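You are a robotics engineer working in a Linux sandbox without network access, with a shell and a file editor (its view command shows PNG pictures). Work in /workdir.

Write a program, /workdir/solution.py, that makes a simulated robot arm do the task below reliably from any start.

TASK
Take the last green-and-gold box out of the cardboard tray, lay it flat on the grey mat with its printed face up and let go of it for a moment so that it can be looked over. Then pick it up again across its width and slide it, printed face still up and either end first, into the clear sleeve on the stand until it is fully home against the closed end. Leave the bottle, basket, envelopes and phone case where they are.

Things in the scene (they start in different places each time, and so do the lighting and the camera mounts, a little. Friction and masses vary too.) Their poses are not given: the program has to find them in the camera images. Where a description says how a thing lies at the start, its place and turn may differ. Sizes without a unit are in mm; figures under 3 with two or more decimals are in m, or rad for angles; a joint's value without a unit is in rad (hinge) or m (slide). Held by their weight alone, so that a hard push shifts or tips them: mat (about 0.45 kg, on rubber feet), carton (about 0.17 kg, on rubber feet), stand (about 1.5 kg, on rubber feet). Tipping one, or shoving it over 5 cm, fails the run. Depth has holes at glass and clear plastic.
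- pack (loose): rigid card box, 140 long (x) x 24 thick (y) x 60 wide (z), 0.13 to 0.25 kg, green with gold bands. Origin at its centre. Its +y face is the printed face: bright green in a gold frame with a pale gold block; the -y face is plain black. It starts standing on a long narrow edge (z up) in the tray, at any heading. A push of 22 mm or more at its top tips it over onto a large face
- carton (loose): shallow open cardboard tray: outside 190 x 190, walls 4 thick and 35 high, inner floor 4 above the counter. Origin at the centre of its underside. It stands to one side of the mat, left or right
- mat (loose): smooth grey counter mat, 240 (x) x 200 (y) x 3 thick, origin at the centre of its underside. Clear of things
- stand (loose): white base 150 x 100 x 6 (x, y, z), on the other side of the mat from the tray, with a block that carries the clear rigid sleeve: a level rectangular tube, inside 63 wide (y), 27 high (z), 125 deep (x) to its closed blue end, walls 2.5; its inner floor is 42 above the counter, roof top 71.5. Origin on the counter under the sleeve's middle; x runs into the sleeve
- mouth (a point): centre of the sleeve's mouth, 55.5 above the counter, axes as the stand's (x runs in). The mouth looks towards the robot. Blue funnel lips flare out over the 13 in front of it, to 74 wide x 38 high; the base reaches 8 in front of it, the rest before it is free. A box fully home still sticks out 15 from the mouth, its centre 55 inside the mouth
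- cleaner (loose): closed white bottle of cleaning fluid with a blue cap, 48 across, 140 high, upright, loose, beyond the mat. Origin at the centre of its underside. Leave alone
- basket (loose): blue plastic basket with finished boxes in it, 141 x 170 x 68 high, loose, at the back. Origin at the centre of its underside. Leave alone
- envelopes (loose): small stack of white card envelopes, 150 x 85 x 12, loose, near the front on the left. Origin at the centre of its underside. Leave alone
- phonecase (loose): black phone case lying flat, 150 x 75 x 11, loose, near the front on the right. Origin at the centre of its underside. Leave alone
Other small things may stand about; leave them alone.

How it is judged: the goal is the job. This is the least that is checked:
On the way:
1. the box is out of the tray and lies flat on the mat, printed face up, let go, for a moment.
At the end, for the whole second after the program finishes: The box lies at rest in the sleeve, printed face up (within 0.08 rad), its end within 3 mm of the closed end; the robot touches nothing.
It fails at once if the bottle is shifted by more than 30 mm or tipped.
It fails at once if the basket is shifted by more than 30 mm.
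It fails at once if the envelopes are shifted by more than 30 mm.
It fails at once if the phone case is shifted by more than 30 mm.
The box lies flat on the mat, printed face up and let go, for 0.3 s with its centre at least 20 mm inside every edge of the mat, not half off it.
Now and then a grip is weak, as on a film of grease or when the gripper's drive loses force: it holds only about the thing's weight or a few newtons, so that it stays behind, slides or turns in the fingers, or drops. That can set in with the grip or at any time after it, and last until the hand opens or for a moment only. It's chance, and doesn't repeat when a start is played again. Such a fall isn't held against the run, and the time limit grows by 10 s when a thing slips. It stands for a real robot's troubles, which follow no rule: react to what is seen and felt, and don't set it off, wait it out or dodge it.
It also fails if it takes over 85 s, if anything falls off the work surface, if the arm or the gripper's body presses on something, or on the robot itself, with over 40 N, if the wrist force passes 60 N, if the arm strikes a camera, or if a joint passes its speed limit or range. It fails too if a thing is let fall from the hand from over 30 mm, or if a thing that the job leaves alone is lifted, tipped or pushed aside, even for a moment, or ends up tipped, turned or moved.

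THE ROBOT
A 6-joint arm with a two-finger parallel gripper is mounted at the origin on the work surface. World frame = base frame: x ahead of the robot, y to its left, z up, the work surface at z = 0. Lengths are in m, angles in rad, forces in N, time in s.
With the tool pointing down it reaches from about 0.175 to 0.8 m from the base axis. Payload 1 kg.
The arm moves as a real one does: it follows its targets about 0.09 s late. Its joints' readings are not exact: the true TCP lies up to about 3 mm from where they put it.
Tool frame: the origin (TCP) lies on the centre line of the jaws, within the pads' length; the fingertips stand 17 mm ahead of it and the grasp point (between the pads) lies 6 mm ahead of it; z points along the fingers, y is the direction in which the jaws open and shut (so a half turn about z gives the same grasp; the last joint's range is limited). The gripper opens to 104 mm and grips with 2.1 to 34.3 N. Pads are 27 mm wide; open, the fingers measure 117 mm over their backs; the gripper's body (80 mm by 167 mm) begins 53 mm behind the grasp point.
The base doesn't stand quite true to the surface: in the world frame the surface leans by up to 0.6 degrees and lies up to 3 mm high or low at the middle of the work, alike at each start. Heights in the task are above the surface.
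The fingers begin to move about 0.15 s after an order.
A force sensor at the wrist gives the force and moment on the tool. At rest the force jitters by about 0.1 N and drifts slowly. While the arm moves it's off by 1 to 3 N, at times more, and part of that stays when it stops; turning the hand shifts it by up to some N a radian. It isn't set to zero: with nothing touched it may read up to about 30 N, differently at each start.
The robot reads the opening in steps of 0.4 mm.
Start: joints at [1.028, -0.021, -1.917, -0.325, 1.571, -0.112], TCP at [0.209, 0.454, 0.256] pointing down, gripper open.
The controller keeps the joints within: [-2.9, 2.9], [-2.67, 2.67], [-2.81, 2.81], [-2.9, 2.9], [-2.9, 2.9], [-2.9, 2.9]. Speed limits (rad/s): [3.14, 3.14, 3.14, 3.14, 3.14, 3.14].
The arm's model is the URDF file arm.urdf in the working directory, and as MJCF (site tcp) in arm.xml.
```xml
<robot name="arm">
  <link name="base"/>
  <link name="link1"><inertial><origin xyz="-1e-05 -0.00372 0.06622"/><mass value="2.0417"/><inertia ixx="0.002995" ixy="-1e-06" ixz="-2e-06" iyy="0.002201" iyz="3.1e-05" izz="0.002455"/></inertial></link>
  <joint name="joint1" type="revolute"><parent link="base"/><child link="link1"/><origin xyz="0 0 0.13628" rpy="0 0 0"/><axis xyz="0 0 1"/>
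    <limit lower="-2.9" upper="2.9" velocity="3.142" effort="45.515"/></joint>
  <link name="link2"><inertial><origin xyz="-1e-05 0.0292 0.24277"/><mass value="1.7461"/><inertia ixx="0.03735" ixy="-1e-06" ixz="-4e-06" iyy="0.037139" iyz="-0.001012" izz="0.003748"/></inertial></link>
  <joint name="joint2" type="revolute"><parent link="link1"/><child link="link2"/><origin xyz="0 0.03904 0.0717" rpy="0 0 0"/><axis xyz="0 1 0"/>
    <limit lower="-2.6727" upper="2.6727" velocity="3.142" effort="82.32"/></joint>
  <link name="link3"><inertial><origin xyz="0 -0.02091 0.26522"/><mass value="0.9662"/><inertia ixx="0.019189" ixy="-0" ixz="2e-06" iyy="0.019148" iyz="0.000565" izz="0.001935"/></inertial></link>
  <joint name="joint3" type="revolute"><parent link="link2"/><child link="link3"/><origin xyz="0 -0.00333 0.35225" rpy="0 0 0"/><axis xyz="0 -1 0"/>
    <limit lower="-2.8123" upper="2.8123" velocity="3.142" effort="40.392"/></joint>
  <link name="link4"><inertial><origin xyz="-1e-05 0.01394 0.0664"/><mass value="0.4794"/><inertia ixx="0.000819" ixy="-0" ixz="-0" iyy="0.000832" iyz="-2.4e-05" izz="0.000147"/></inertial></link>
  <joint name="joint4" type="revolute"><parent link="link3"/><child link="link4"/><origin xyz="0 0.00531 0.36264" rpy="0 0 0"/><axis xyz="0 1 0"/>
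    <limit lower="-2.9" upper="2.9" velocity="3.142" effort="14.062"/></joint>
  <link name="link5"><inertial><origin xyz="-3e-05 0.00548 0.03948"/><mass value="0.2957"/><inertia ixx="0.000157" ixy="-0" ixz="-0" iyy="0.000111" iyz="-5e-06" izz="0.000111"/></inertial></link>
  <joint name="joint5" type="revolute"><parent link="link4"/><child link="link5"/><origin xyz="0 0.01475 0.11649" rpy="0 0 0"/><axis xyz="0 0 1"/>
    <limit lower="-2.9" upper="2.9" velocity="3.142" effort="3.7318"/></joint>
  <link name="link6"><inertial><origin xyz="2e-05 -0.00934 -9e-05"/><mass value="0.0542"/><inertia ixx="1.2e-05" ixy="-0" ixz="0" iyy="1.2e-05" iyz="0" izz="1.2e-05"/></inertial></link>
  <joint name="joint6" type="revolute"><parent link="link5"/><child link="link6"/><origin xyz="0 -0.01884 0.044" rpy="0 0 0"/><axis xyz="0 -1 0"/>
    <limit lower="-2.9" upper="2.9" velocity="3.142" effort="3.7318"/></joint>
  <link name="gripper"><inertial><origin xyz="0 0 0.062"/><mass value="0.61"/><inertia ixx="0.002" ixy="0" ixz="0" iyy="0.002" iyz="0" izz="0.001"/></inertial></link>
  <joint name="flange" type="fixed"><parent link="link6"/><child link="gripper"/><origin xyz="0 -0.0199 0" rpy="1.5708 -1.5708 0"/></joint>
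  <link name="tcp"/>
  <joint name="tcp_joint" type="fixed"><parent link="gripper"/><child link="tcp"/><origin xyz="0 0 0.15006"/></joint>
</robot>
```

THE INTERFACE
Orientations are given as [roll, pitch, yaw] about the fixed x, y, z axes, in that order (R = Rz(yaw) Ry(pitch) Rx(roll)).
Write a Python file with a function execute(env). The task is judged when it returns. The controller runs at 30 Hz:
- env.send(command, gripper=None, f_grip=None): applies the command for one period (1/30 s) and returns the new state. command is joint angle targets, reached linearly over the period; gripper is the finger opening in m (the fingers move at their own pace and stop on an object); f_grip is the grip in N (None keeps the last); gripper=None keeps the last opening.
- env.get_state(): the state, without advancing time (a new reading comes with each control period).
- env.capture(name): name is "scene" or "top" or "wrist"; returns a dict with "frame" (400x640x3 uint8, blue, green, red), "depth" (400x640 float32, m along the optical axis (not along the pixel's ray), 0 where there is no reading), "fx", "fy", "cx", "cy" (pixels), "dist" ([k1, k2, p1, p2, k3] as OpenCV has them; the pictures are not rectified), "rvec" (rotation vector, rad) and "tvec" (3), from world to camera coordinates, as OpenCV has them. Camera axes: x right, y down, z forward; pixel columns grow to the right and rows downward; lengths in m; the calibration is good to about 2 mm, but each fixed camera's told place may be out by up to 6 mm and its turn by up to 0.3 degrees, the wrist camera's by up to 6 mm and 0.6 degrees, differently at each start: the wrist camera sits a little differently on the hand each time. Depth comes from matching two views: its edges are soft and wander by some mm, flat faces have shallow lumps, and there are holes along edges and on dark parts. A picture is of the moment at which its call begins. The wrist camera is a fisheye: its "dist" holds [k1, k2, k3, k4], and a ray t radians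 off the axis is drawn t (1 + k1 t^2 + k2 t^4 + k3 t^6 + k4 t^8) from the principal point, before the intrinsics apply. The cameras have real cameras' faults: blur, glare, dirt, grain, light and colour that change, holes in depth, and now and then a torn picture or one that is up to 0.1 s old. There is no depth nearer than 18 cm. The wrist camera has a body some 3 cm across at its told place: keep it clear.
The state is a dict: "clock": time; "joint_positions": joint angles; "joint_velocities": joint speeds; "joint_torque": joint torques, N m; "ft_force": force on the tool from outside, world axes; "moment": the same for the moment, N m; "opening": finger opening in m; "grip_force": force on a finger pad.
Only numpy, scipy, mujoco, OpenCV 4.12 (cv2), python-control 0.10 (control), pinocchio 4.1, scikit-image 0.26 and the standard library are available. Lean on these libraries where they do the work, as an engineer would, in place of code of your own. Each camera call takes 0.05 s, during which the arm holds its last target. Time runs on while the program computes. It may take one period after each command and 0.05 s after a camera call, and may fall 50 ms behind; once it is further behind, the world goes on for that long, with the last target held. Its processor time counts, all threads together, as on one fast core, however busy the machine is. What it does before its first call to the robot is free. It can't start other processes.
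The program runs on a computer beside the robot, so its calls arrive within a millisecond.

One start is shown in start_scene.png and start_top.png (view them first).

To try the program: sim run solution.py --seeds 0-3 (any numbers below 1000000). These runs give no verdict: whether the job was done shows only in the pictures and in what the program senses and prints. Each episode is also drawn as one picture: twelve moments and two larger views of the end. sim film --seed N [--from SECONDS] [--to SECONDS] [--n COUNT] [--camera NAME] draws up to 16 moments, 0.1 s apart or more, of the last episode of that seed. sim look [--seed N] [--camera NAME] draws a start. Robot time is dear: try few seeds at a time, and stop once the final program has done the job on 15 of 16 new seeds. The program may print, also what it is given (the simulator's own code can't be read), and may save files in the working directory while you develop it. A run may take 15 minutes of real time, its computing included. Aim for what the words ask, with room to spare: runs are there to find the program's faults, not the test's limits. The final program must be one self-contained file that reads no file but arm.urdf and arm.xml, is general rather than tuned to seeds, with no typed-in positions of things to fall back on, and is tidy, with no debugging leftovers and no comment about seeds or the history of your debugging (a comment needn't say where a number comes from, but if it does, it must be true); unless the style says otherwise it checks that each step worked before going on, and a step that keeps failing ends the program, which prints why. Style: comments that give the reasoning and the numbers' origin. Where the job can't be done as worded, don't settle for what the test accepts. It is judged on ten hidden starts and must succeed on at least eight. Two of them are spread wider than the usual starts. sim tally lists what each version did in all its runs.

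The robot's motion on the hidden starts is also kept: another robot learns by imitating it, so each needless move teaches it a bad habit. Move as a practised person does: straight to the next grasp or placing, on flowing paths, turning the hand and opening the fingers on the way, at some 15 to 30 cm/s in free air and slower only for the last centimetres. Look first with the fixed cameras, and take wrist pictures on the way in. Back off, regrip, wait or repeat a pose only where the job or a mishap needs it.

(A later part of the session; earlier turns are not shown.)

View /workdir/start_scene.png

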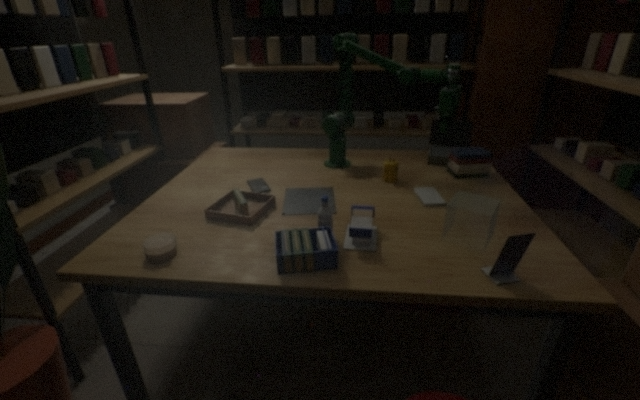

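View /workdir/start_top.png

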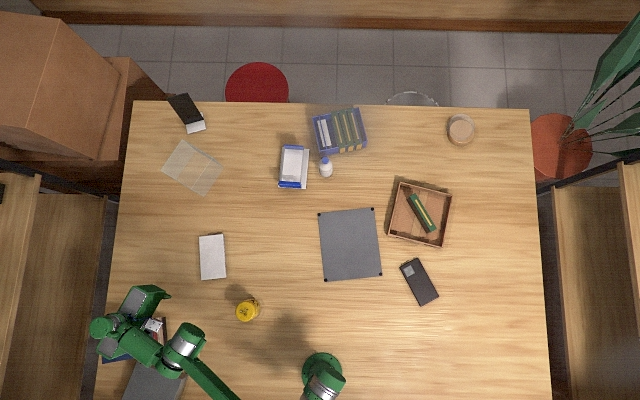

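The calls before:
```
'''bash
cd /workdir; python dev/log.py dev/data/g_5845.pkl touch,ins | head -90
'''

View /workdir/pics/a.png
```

```text
0.24 hold    [207.1 454.1 248.0] [0.0 0.0 0.0] dq [ 0.0  0.0  0.0 -0.0 -0.0 -0.1] F [0.0 0.0 0.0] M [0.0 0.0 0.0] 103.9 0.0
0.54 app     [207.3 453.9 247.9] [-0.7 -0.0 -0.3] dq [ 1.3  0.2  0.4  2.3 -0.2 -0.6] F [0.1 0.3 0.1] M [ 0.6 -0.8 -1.1] 103.9 0.0
0.84 app     [225.5 438.8 243.7] [-7.6  7.0  1.9] dq [ 20.4   6.4  11.7   5.7   0.7 -22.0] F [-0.6  0.4  0.3] M [ 2.1  0.1 -0.3] 72.7 0.0
1.14 app     [267.5 403.8 233.9] [-13.1  11.3   3.1] dq [ 35.7   4.0  13.3   9.7   0.1 -37.5] F [-1.6  0.3 -1.2] M [ 0.1 -0.2 -0.8] 70.1 0.0
1.44 app     [325.7 355.4 220.4] [-16.7  14.4   5.1] dq [ 45.7  -7.5   7.3  13.0  -0.2 -48.1] F [ 2.3  1.2 -1.1] M [ 1.2  0.3 -2.4] 70.1 0.0
1.79 app     [392.1 300.2 204.9] [-19.0  15.1   4.7] dq [ 47.3 -21.5  -7.2  14.2  -0.9 -52.8] F [-2.1  1.3  0.7] M [ 1.5  0.1 -2.0] 70.1 0.0
2.14 app     [458.9 244.5 189.3] [-18.5  14.0   4.0] dq [ 40.0 -30.8 -21.0  10.8  -2.1 -56.4] F [-0.3  2.4 -0.5] M [ 1.7 -0.3 -1.1] 70.1 0.0
2.49 app     [518.4 195.0 175.4] [-14.6  10.4   3.0] dq [ 26.3 -29.4 -26.0   4.8  -2.5 -48.8] F [-0.9  1.5  0.1] M [-2.0  4.4  1.4] 70.1 0.0
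2.84 app     [562.6 158.2 165.1] [-6.2  0.8  1.1] dq [  4.6 -15.4 -16.4   0.6  -3.9 -20.1] F [ 0.0 -0.4 -0.1] M [ 0.9 -3.7  2.2] 70.1 0.0
3.14 app     [583.8 140.6 160.2] [-3.3 -0.3  0.9] dq [  1.5  -9.4 -10.3  -1.3  -3.7 -11.1] F [-0.1 -1.7  0.2] M [-16.8  -6.4   2.6] 70.1 0.0
3.49 down    [584.6 139.9 142.6] [ 1.1  1.3 11.1] dq [  2.1 -14.6  12.9  23.0  -0.5   0.8] F [-0.5 -0.1 -0.2] M [ 3.0 -2.3  3.3] 70.1 0.0
3.84 down    [584.6 139.9  93.6] [ 0.5  1.5 15.0] dq [  2.4 -25.8  11.8  35.4  -0.4   0.8] F [-0.8  0.8 -0.5] M [ 3.6 -2.1  3.0] 70.1 0.0
4.14 down    [584.6 139.9  57.4] [-0.2  1.4  6.5] dq [  2.5 -13.0   3.2  16.7  -0.1   0.8] F [-0.1  0.8  0.2] M [ 3.7 -2.4  2.3] 70.1 0.0
4.44 close   [584.6 139.9  55.8] [0.1 0.4 0.3] dq [ 0.7 -0.1  0.4 -0.2 -0.2  0.2] F [-0.8  0.3  0.0] M [ 3.1 -1.4  2.5] 56.4 0.0
4.74 close   [584.6 139.9  55.8] [0.2 0.2 0.3] dq [ 0.2 -0.2  0.3 -0.4  0.2 -5.4] F [-0.7  0.4  0.2] M [ 4.7 -4.6  3.9] 23.7 29.9
5.09 lift    [584.6 139.9  63.9] [-0.6 -0.2 -7.8] dq [  0.0  14.9  -3.0 -15.0  -0.5  -4.3] F [-0.4  0.4 -1.5] M [  0.1 -12.1   4.7] 23.7 29.9
5.39 lift    [584.6 139.9 117.6] [ -2.4   0.1 -20.9] dq [ -0.3  33.3 -17.5 -42.3   3.3  -2.7] F [-1.6  0.1 -3.4] M [ 6.8 -0.8  2.7] 23.7 29.9
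5.69 lift    [584.6 139.9 163.6] [ -1.4   0.2 -11.5] dq [ -0.3  14.6 -13.7 -23.3   3.1  -2.6] F [-0.9  0.1 -2.2] M [ 4.6 -1.1  2.9] 23.7 29.9
6.04 carry   [581.3 126.9 165.8] [ 2.0  7.4 -0.0] dq [15.2 13.1 26.2 28.4 -9.8 44.5] F [-0.3  0.2 -1.4] M [ 8.1 -0.3  0.9] 23.7 29.9
6.34 carry   [569.8  81.4 165.8] [ 3.9 14.3 -0.2] dq [ 38.5  19.3  39.0  39.1 -40.7  95.8] F [-1.7  0.1 -3.1] M [-7.2  6.9  0.4] 23.7 29.9
6.64 carry   [554.3  20.0 165.8] [ 4.5 16.5 -0.4] dq [ 52.3  11.9  16.0 -10.4 -61.6 123.1] F [-1.2 -0.5 -2.2] M [-16.5  14.9   0.9] 23.7 29.9
6.94 carry   [539.3 -39.4 165.8] [ 2.4 13.6 -2.3] dq [ 41.7  -2.1 -22.4 -69.6 -46.3 120.0] F [-1.6  0.8 -2.1] M [-34.5  12.7  -0.4] 23.7 29.9
7.24 carry   [529.3 -78.9 165.8] [ 0.5  4.8 -0.3] dq [ 14.8 -12.9 -28.0 -57.2 -18.3  69.3] F [-0.8 -1.1 -3.1] M [-47.8   8.3  -1.4] 23.7 29.9
7.54 lower   [527.6 -85.7 158.1] [-0.8 -2.5  6.3] dq [ -3.6 -11.2   6.1  14.6  -4.4   3.6] F [-1.5  0.2 -1.7] M [-42.8   8.5   2.0] 23.7 29.9
7.84 lower   [527.6 -85.7 107.9] [ 0.8  0.1 16.8] dq [  1.6 -29.6  16.8  43.7  -2.3   1.5] F [-1.3  1.2 -1.2] M [-46.5   2.8  -2.7] 23.7 29.9
8.14 lower   [527.6 -85.7  64.9] [0.2 0.4 8.2] dq [  1.6 -17.4   5.7  23.1  -2.5   1.5] F [-0.3  0.0 -2.2] M [-52.2   3.5  -0.1] 23.7 29.9
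8.44 w       [527.6 -85.7  62.8] [0.5 0.5 0.5] dq [ 1.6 -0.5  0.9  0.0 -1.0  0.5] F [-0.6 -0.1 -2.2] M [-48.6   4.7  -2.0] 23.7 29.9
8.68 touch   [527.6 -85.7  62.7] [0.2 0.2 0.4] dq [ 0.7 -0.7  0.5  0.4 -0.3  0.2] F [-0.6 -0.1 -2.2] M [-49.8   3.9  -1.9] 23.7 29.9
8.74 touch   [527.6 -85.7  62.2] [0.2 0.2 0.7] dq [ 0.5 -1.3  0.6  1.3 -0.2  0.1] F [-0.5 -0.2 -2.2] M [-49.2   5.0  -2.1] 23.7 29.9
8.81 touch   [527.6 -85.7  61.4] [0.2 0.1 1.1] dq [ 0.3 -2.1  0.7  2.2 -0.2  0.1] F [-0.3 -0.1 -2.1] M [-48.8   4.3  -2.3] 23.7 29.9
8.88 touch   [527.6 -85.7  60.3] [0.1 0.0 1.3] dq [ 0.2 -2.7  0.7  3.1 -0.1  0.0] F [-0.6 -0.2 -2.0] M [-48.7   3.7  -1.1] 23.7 29.9
8.94 touch   [527.6 -85.7  59.1] [ 0.1 -0.0  1.5] dq [ 0.1 -3.2  0.8  3.8 -0.1  0.1] F [-0.8 -0.0 -2.3] M [-48.8   4.6  -1.7] 23.7 29.9
9.01 touch   [527.6 -85.7  57.7] [ 0.1 -0.0  1.7] dq [ 0.1 -3.7  0.9  4.4 -0.1  0.0] F [-0.7 -0.1 -2.6] M [-48.8   4.1  -1.4] 23.7 29.9
9.07 touch   [527.6 -85.7  56.1] [-0.0 -0.0  1.8] dq [-0.1 -4.0  0.8  4.9 -0.1  0.1] F [-0.5 -0.2 -2.2] M [-48.7   4.5  -2.5] 23.7 29.9
9.14 touch   [527.6 -85.7  54.5] [ 0.0 -0.0  1.9] dq [-0.0 -4.3  0.9  5.2 -0.1  0.1] F [-0.5 -0.0 -1.9] M [-50.4   3.8  -2.0] 23.7 29.9
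9.21 touch   [527.6 -85.7  52.8] [ 0.0 -0.0  2.0] dq [-0.0 -4.5  0.9  5.3 -0.0  0.0] F [-0.3 -0.1 -1.6] M [-49.2   4.2  -2.0] 23.7 29.9
9.28 touch   [527.6 -85.7  51.2] [-0.0 -0.0  2.0] dq [-0.0 -4.5  0.8  5.4 -0.0  0.0] F [-0.5  0.2 -2.1] M [-49.2   4.1  -1.4] 23.7 29.9
9.34 touch   [527.6 -85.7  49.6] [0.0 0.0 2.0] dq [-0.0 -4.4  0.8  5.3  0.1 -0.8] F [-1.3 -0.4 -1.3] M [-42.9   7.9   2.2] 23.7 29.9
9.44 open    [527.6 -85.8  48.9] [ 0.7 -0.2  1.8] dq [-1.6 -2.4  0.6  1.6  5.5 -5.6] F [-5.6  0.7  5.3] M [51.6 55.5 61.8] 23.7 29.9
9.74 open    [527.6 -87.3  51.0] [-0.4  1.1 -1.7] dq [ 1.4  2.9 -2.1 -3.8  0.9 -0.1] F [ 0.0  0.0 -0.3] M [-32.0  -3.1  -4.1] 44.9 0.2
10.04 open    [527.5 -88.6  52.8] [-0.5  0.5 -1.3] dq [ 0.4  2.1 -1.3 -1.4  0.1  0.1] F [-0.0 -0.2 -0.8] M [-32.4   2.8  -1.8] 79.4 0.3
10.34 out     [ 526.9 -101.3   71.1] [ 0.4  5.2 -7.1] dq [  8.4  12.9 -10.5 -28.3   3.1   8.9] F [ 0.5 -0.9 -0.0] M [-26.6   2.0  -2.4] 103.5 0.0
10.64 over    [ 523.6 -104.9   78.6] [ 2.8 -3.8  0.5] dq [-11.3  15.4  32.6  52.9  22.3 -24.5] F [-0.0 -0.8 -0.8] M [-29.8   1.5  -2.3] 103.9 0.0
10.94 over    [ 508.5 -100.7   84.1] [ 5.5 -4.3 -0.7] dq [-26.1  20.4  57.8 110.5  63.4 -37.6] F [-0.0  1.0  1.1] M [-16.2   5.5  -1.8] 103.9 0.0
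11.29 over    [494.2 -96.8  89.3] [ 3.9 -3.3  0.1] dq [-22.2  -0.1  30.5  67.9  48.3 -11.0] F [-0.6  0.8  0.3] M [ 2.5 10.0 -1.3] 103.9 0.0
11.64 w       [492.1 -96.2  90.0] [ 0.9 -0.3  1.6] dq [-0.4 -2.1  1.8  1.0  0.9 -0.2] F [-0.3 -0.2 -0.1] M [ 4.8 13.2 -2.4] 103.9 0.0
11.99 down2   [492.1 -96.2  82.6] [ 0.5 -0.2  5.6] dq [ -0.1 -16.5   2.0  16.5   0.2  -0.0] F [ 0.1 -0.7  0.2] M [ 4.2 11.0 -1.4] 103.9 0.0
12.34 down2   [492.1 -96.2  48.6] [ 0.1 -0.0 10.0] dq [  0.1 -34.2  -0.6  33.2  -0.1  -0.0] F [ 0.4 -0.7 -0.0] M [ 3.5 11.9 -1.4] 103.9 0.0
12.64 down2   [492.1 -96.2  24.0] [-1.5  0.5  2.6] dq [  0.1 -13.3  -4.2  13.1  -0.0  -0.0] F [-0.4  0.1  0.2] M [ 4.3 12.9 -1.0] 103.9 0.0
12.94 close2  [492.1 -96.2  23.6] [-0.1  0.1 -0.0] dq [ 0.0 -0.1 -0.4 -0.2 -0.0  0.0] F [-0.4  0.1  0.1] M [ 4.7 12.3 -2.9] 81.6 0.0
13.24 close2  [492.1 -96.2  23.6] [-0.1 -0.1  0.0] dq [ 0.1 -0.1 -0.2 -0.2 -0.5  0.7] F [-0.8 -0.1  0.2] M [ 1.1 17.6 -2.0] 59.7 34.0
13.59 lift2   [492.1 -96.2  30.9] [-0.6  0.0 -6.4] dq [ -0.2  19.6   2.1 -13.2  -0.3   0.1] F [-0.9 -0.5 -3.0] M [ 4.7 35.8 -2.1] 59.7 34.0
13.89 lift2   [492.1 -96.2  57.4] [ 0.3 -0.0 -7.1] dq [  0.1  24.5   1.7 -22.3   0.1  -0.3] F [-0.3 -0.8 -2.2] M [ 5.8 31.1 -1.1] 59.7 34.0
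14.24 carry2  [ 485.5 -102.1   62.3] [ 4.4  4.7 -0.4] dq [12.9  6.7 10.9  4.9 -2.4 11.2] F [-0.1  0.3 -1.3] M [ 8.4 28.6 -0.4] 59.7 34.0
14.54 carry2  [ 447.2 -135.8   62.3] [12.8 11.5 -0.2] dq [37.9 17.8 27.3  6.9 -9.1 36.3] F [-0.2  1.0 -2.2] M [ 7.5 29.2 -0.4] 59.7 34.0
14.84 carry2  [ 389.6 -186.6   62.3] [16.5 14.5 -0.1] dq [ 55.8  20.6  25.4  -2.3 -13.3  54.9] F [-0.2  0.7 -1.3] M [ 5.7 31.1 -0.0] 59.7 34.0
15.14 carry2  [ 330.1 -239.0   62.3] [15.5 13.3  0.2] dq [ 57.1  15.4  11.6 -15.1 -12.7  57.6] F [-0.5 -0.6 -1.7] M [ 5.8 32.2 -2.4] 59.7 34.0
15.49 carry2  [ 286.0 -277.9   62.3] [8.4 6.9 0.2] dq [ 32.2   5.9   0.3 -14.7  -8.8  42.7] F [-0.7 -0.6 -2.0] M [ 1.0 32.5 -8.7] 59.7 34.0
15.84 near    [ 274.8 -289.0   62.3] [-2.5  0.1 -0.4] dq [-5.2 -2.9 -4.5 -0.1 -0.5 -0.1] F [-0.6  0.0 -2.3] M [ 6.5 32.8 -0.3] 59.7 34.0
16.19 near    [ 302.9 -290.3   62.3] [-4.8  0.9  0.5] dq [ -9.9 -11.3 -11.6   1.3   2.6 -12.6] F [-0.8 -0.3 -2.1] M [ 3.4 27.8 -2.3] 59.7 34.0
16.49 near    [ 328.0 -291.4   62.3] [-3.7  0.3  0.1] dq [-7.3 -6.9 -8.4 -0.2  1.5 -7.7] F [-0.7 -0.3 -2.4] M [ 3.0 29.2 -3.1] 59.7 34.0
16.84 w       [ 328.4 -291.4   62.3] [ 0.5  0.7 -0.0] dq [ 2.0  0.1 -0.1 -0.2 -0.2 -1.6] F [-0.5  0.1 -2.1] M [ 5.3 31.0 -2.2] 59.7 34.0
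17.01 ins     [ 328.4 -291.4   62.3] [ 0.2  0.4 -0.1] dq [ 0.9  0.0 -0.2 -0.0 -0.2 -0.9] F [-0.6  0.0 -1.9] M [ 5.3 31.0 -1.5] 59.7 34.0
17.07 ins     [ 328.8 -291.4   62.3] [-0.3  0.3 -0.0] dq [-0.1 -0.7 -1.0 -0.2 -0.1 -1.3] F [-0.7 -0.0 -2.1] M [ 5.8 32.0 -1.3] 59.7 34.0
17.14 ins     [ 329.6 -291.4   62.3] [-0.8  0.0  0.0] dq [-1.6 -1.5 -1.9 -0.2  0.1 -2.1] F [-0.8  0.2 -2.1] M [ 5.4 31.6 -1.6] 59.7 34.0
17.21 ins     [ 330.7 -291.5   62.3] [-1.5 -0.2  0.0] dq [-3.4 -2.2 -2.9 -0.4  0.5 -2.8] F [-0.8  0.4 -2.2] M [ 5.6 31.1 -1.5] 59.7 34.0
17.27 ins     [ 332.2 -291.5   62.3] [-2.0 -0.3  0.0] dq [-4.5 -2.8 -3.7 -0.5  0.6 -3.5] F [-0.8 -0.1 -2.1] M [ 4.6 31.0  0.0] 59.7 34.0
17.34 ins     [ 333.9 -291.6   62.3] [-2.4 -0.4  0.1] dq [-5.2 -3.5 -4.6 -0.6  0.2 -4.7] F [-1.4  0.1 -2.3] M [11.3 43.3  3.5] 59.7 34.0
17.41 ins     [ 336.0 -291.7   62.3] [-4.5 -1.1 -0.6] dq [-9.4 -4.1 -6.6  0.4 -1.0 -6.1] F [-3.0  0.8 -2.4] M [24.0 70.8 15.9] 59.7 34.0
17.48 ins     [ 338.3 -291.8   62.3] [-6.5 -1.8 -1.3] dq [-11.1  -4.7  -8.5   0.5  -7.7  -8.0] F [-9.2  0.9  0.3] M [ 27.3 151.7  32.2] 59.7 34.0
17.54 rel     [ 338.3 -291.8   62.3] [-4.8 -1.5 -1.6] dq [-7.7 -1.4 -5.1  1.1 -7.2 -4.0] F [-6.9  1.7 -0.7] M [ 26.5 127.2  26.9] 59.7 34.0
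17.84 rel     [ 338.3 -291.8   62.3] [ 0.9 -1.0  1.1] dq [-0.3  0.0  2.2 -1.6  1.3  0.8] F [-0.3  0.6  0.1] M [ 5.6 11.2 -0.7] 79.4 0.0
18.19 back    [ 344.1 -292.1   62.3] [-2.3  0.4  0.2] dq [-4.1 -5.0 -6.1 -0.9  1.2 -5.1] F [-0.2  0.1  0.4] M [ 4.9 13.1 -1.3] 80.1 0.0
18.49 back    [ 354.6 -292.5   62.3] [-2.3  0.2  0.1] dq [-4.1 -4.1 -5.5 -0.8  0.9 -3.8] F [-1.0  0.2  0.3] M [ 3.3 12.5 -1.8] 80.1 0.0
18.79 shut    [ 356.4 -292.6   62.3] [ 0.0  0.0 -0.0] dq [ 0.1  0.1 -0.1 -0.0  0.0  0.3] F [-0.4 -0.0 -0.1] M [ 5.1 12.2 -1.8] 79.0 0.0
19.09 shut    [ 356.4 -292.6   62.3] [ 0.0  0.0 -0.0] dq [ 0.0  0.0 -0.0 -0.0  0.0  0.2] F [-0.4 -0.1 -0.1] M [ 4.3 12.6 -1.5] 21.1 0.0
19.44 push    [ 357.4 -292.6   62.3] [-0.8  0.0 -0.0] dq [-1.4 -1.2 -1.7 -0.2  0.2 -1.5] F [-0.4 -0.2 -0.1] M [ 4.0 12.8 -2.5] 20.0 0.0
19.74 push    [ 363.9 -292.9   62.3] [-2.3  0.1 -0.0] dq [-4.0 -3.7 -5.2 -0.7  0.7 -3.9] F [-0.8 -0.3  0.0] M [ 4.7 13.3 -2.0] 20.0 0.0
20.04 push    [ 375.0 -293.4   62.3] [-3.3  0.1  0.0] dq [-5.5 -5.4 -7.8 -1.4  1.0 -5.0] F [-1.1  0.3 -0.0] M [ 4.3 13.1 -1.7] 20.0 0.0
20.34 push    [ 388.8 -294.0   62.3] [-3.9  0.2 -0.0] dq [-6.3 -6.3 -9.4 -2.0  1.2 -5.4] F [-0.4 -0.0 -0.2] M [ 3.9 13.3 -0.4] 20.0 0.0
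20.64 push    [ 403.6 -294.7   62.3] [-4.0  0.2 -0.0] dq [ -6.2  -6.5 -10.0  -2.4   1.2  -5.7] F [-1.0  0.0 -0.0] M [ 4.2 11.8 -1.8] 20.0 0.0
20.94 push    [ 417.8 -295.3   62.3] [-3.7  0.2  0.0] dq [-5.4 -5.9 -9.4 -2.5  1.1 -5.2] F [-0.7 -0.1 -0.3] M [ 4.7 11.8 -1.8] 20.0 0.0
21.24 push    [ 429.6 -295.8   62.3] [-2.9  0.1  0.0] dq [-4.0 -4.7 -7.5 -2.1  0.8 -4.0] F [-0.6 -0.2 -0.4] M [ 4.0 12.3 -1.0] 20.0 0.0
21.54 push    [ 437.2 -296.1   62.3] [-1.6  0.1  0.0] dq [-2.2 -2.6 -4.2 -1.3  0.4 -2.2] F [-0.6  0.2 -0.1] M [ 4.4 11.5 -0.9] 20.0 0.0
21.84 w       [ 439.3 -296.2   62.3] [-0.1  0.0 -0.0] dq [-0.1 -0.1 -0.2 -0.1 -0.0 -0.1] F [-0.5  0.1  0.1] M [ 5.2 12.2 -1.4] 20.0 0.0
22.19 end     [ 438.3 -296.2   63.6] [ 0.9 -0.0 -1.3] dq [ 1.3  5.4  2.4 -2.9 -0.3  1.3] F [-0.4  0.2  0.1] M [ 4.9 12.1 -0.9] 20.0 0.0
22.49 end     [ 418.9 -295.3   89.1] [ 7.3 -0.3 -8.8] dq [ 10.6  39.0  15.7 -24.7  -2.4   9.2] F [-0.7 -0.9  0.7] M [ 4.1 11.8 -1.3] 20.0 0.0
22.79 end     [ 401.6 -294.6  112.0] [ 3.7 -0.5 -3.2] dq [  5.4  17.5   6.8 -13.3  -1.6   3.8] F [-0.7  0.1  0.2] M [ 3.7 13.3 -1.1] 20.0 0.0
```

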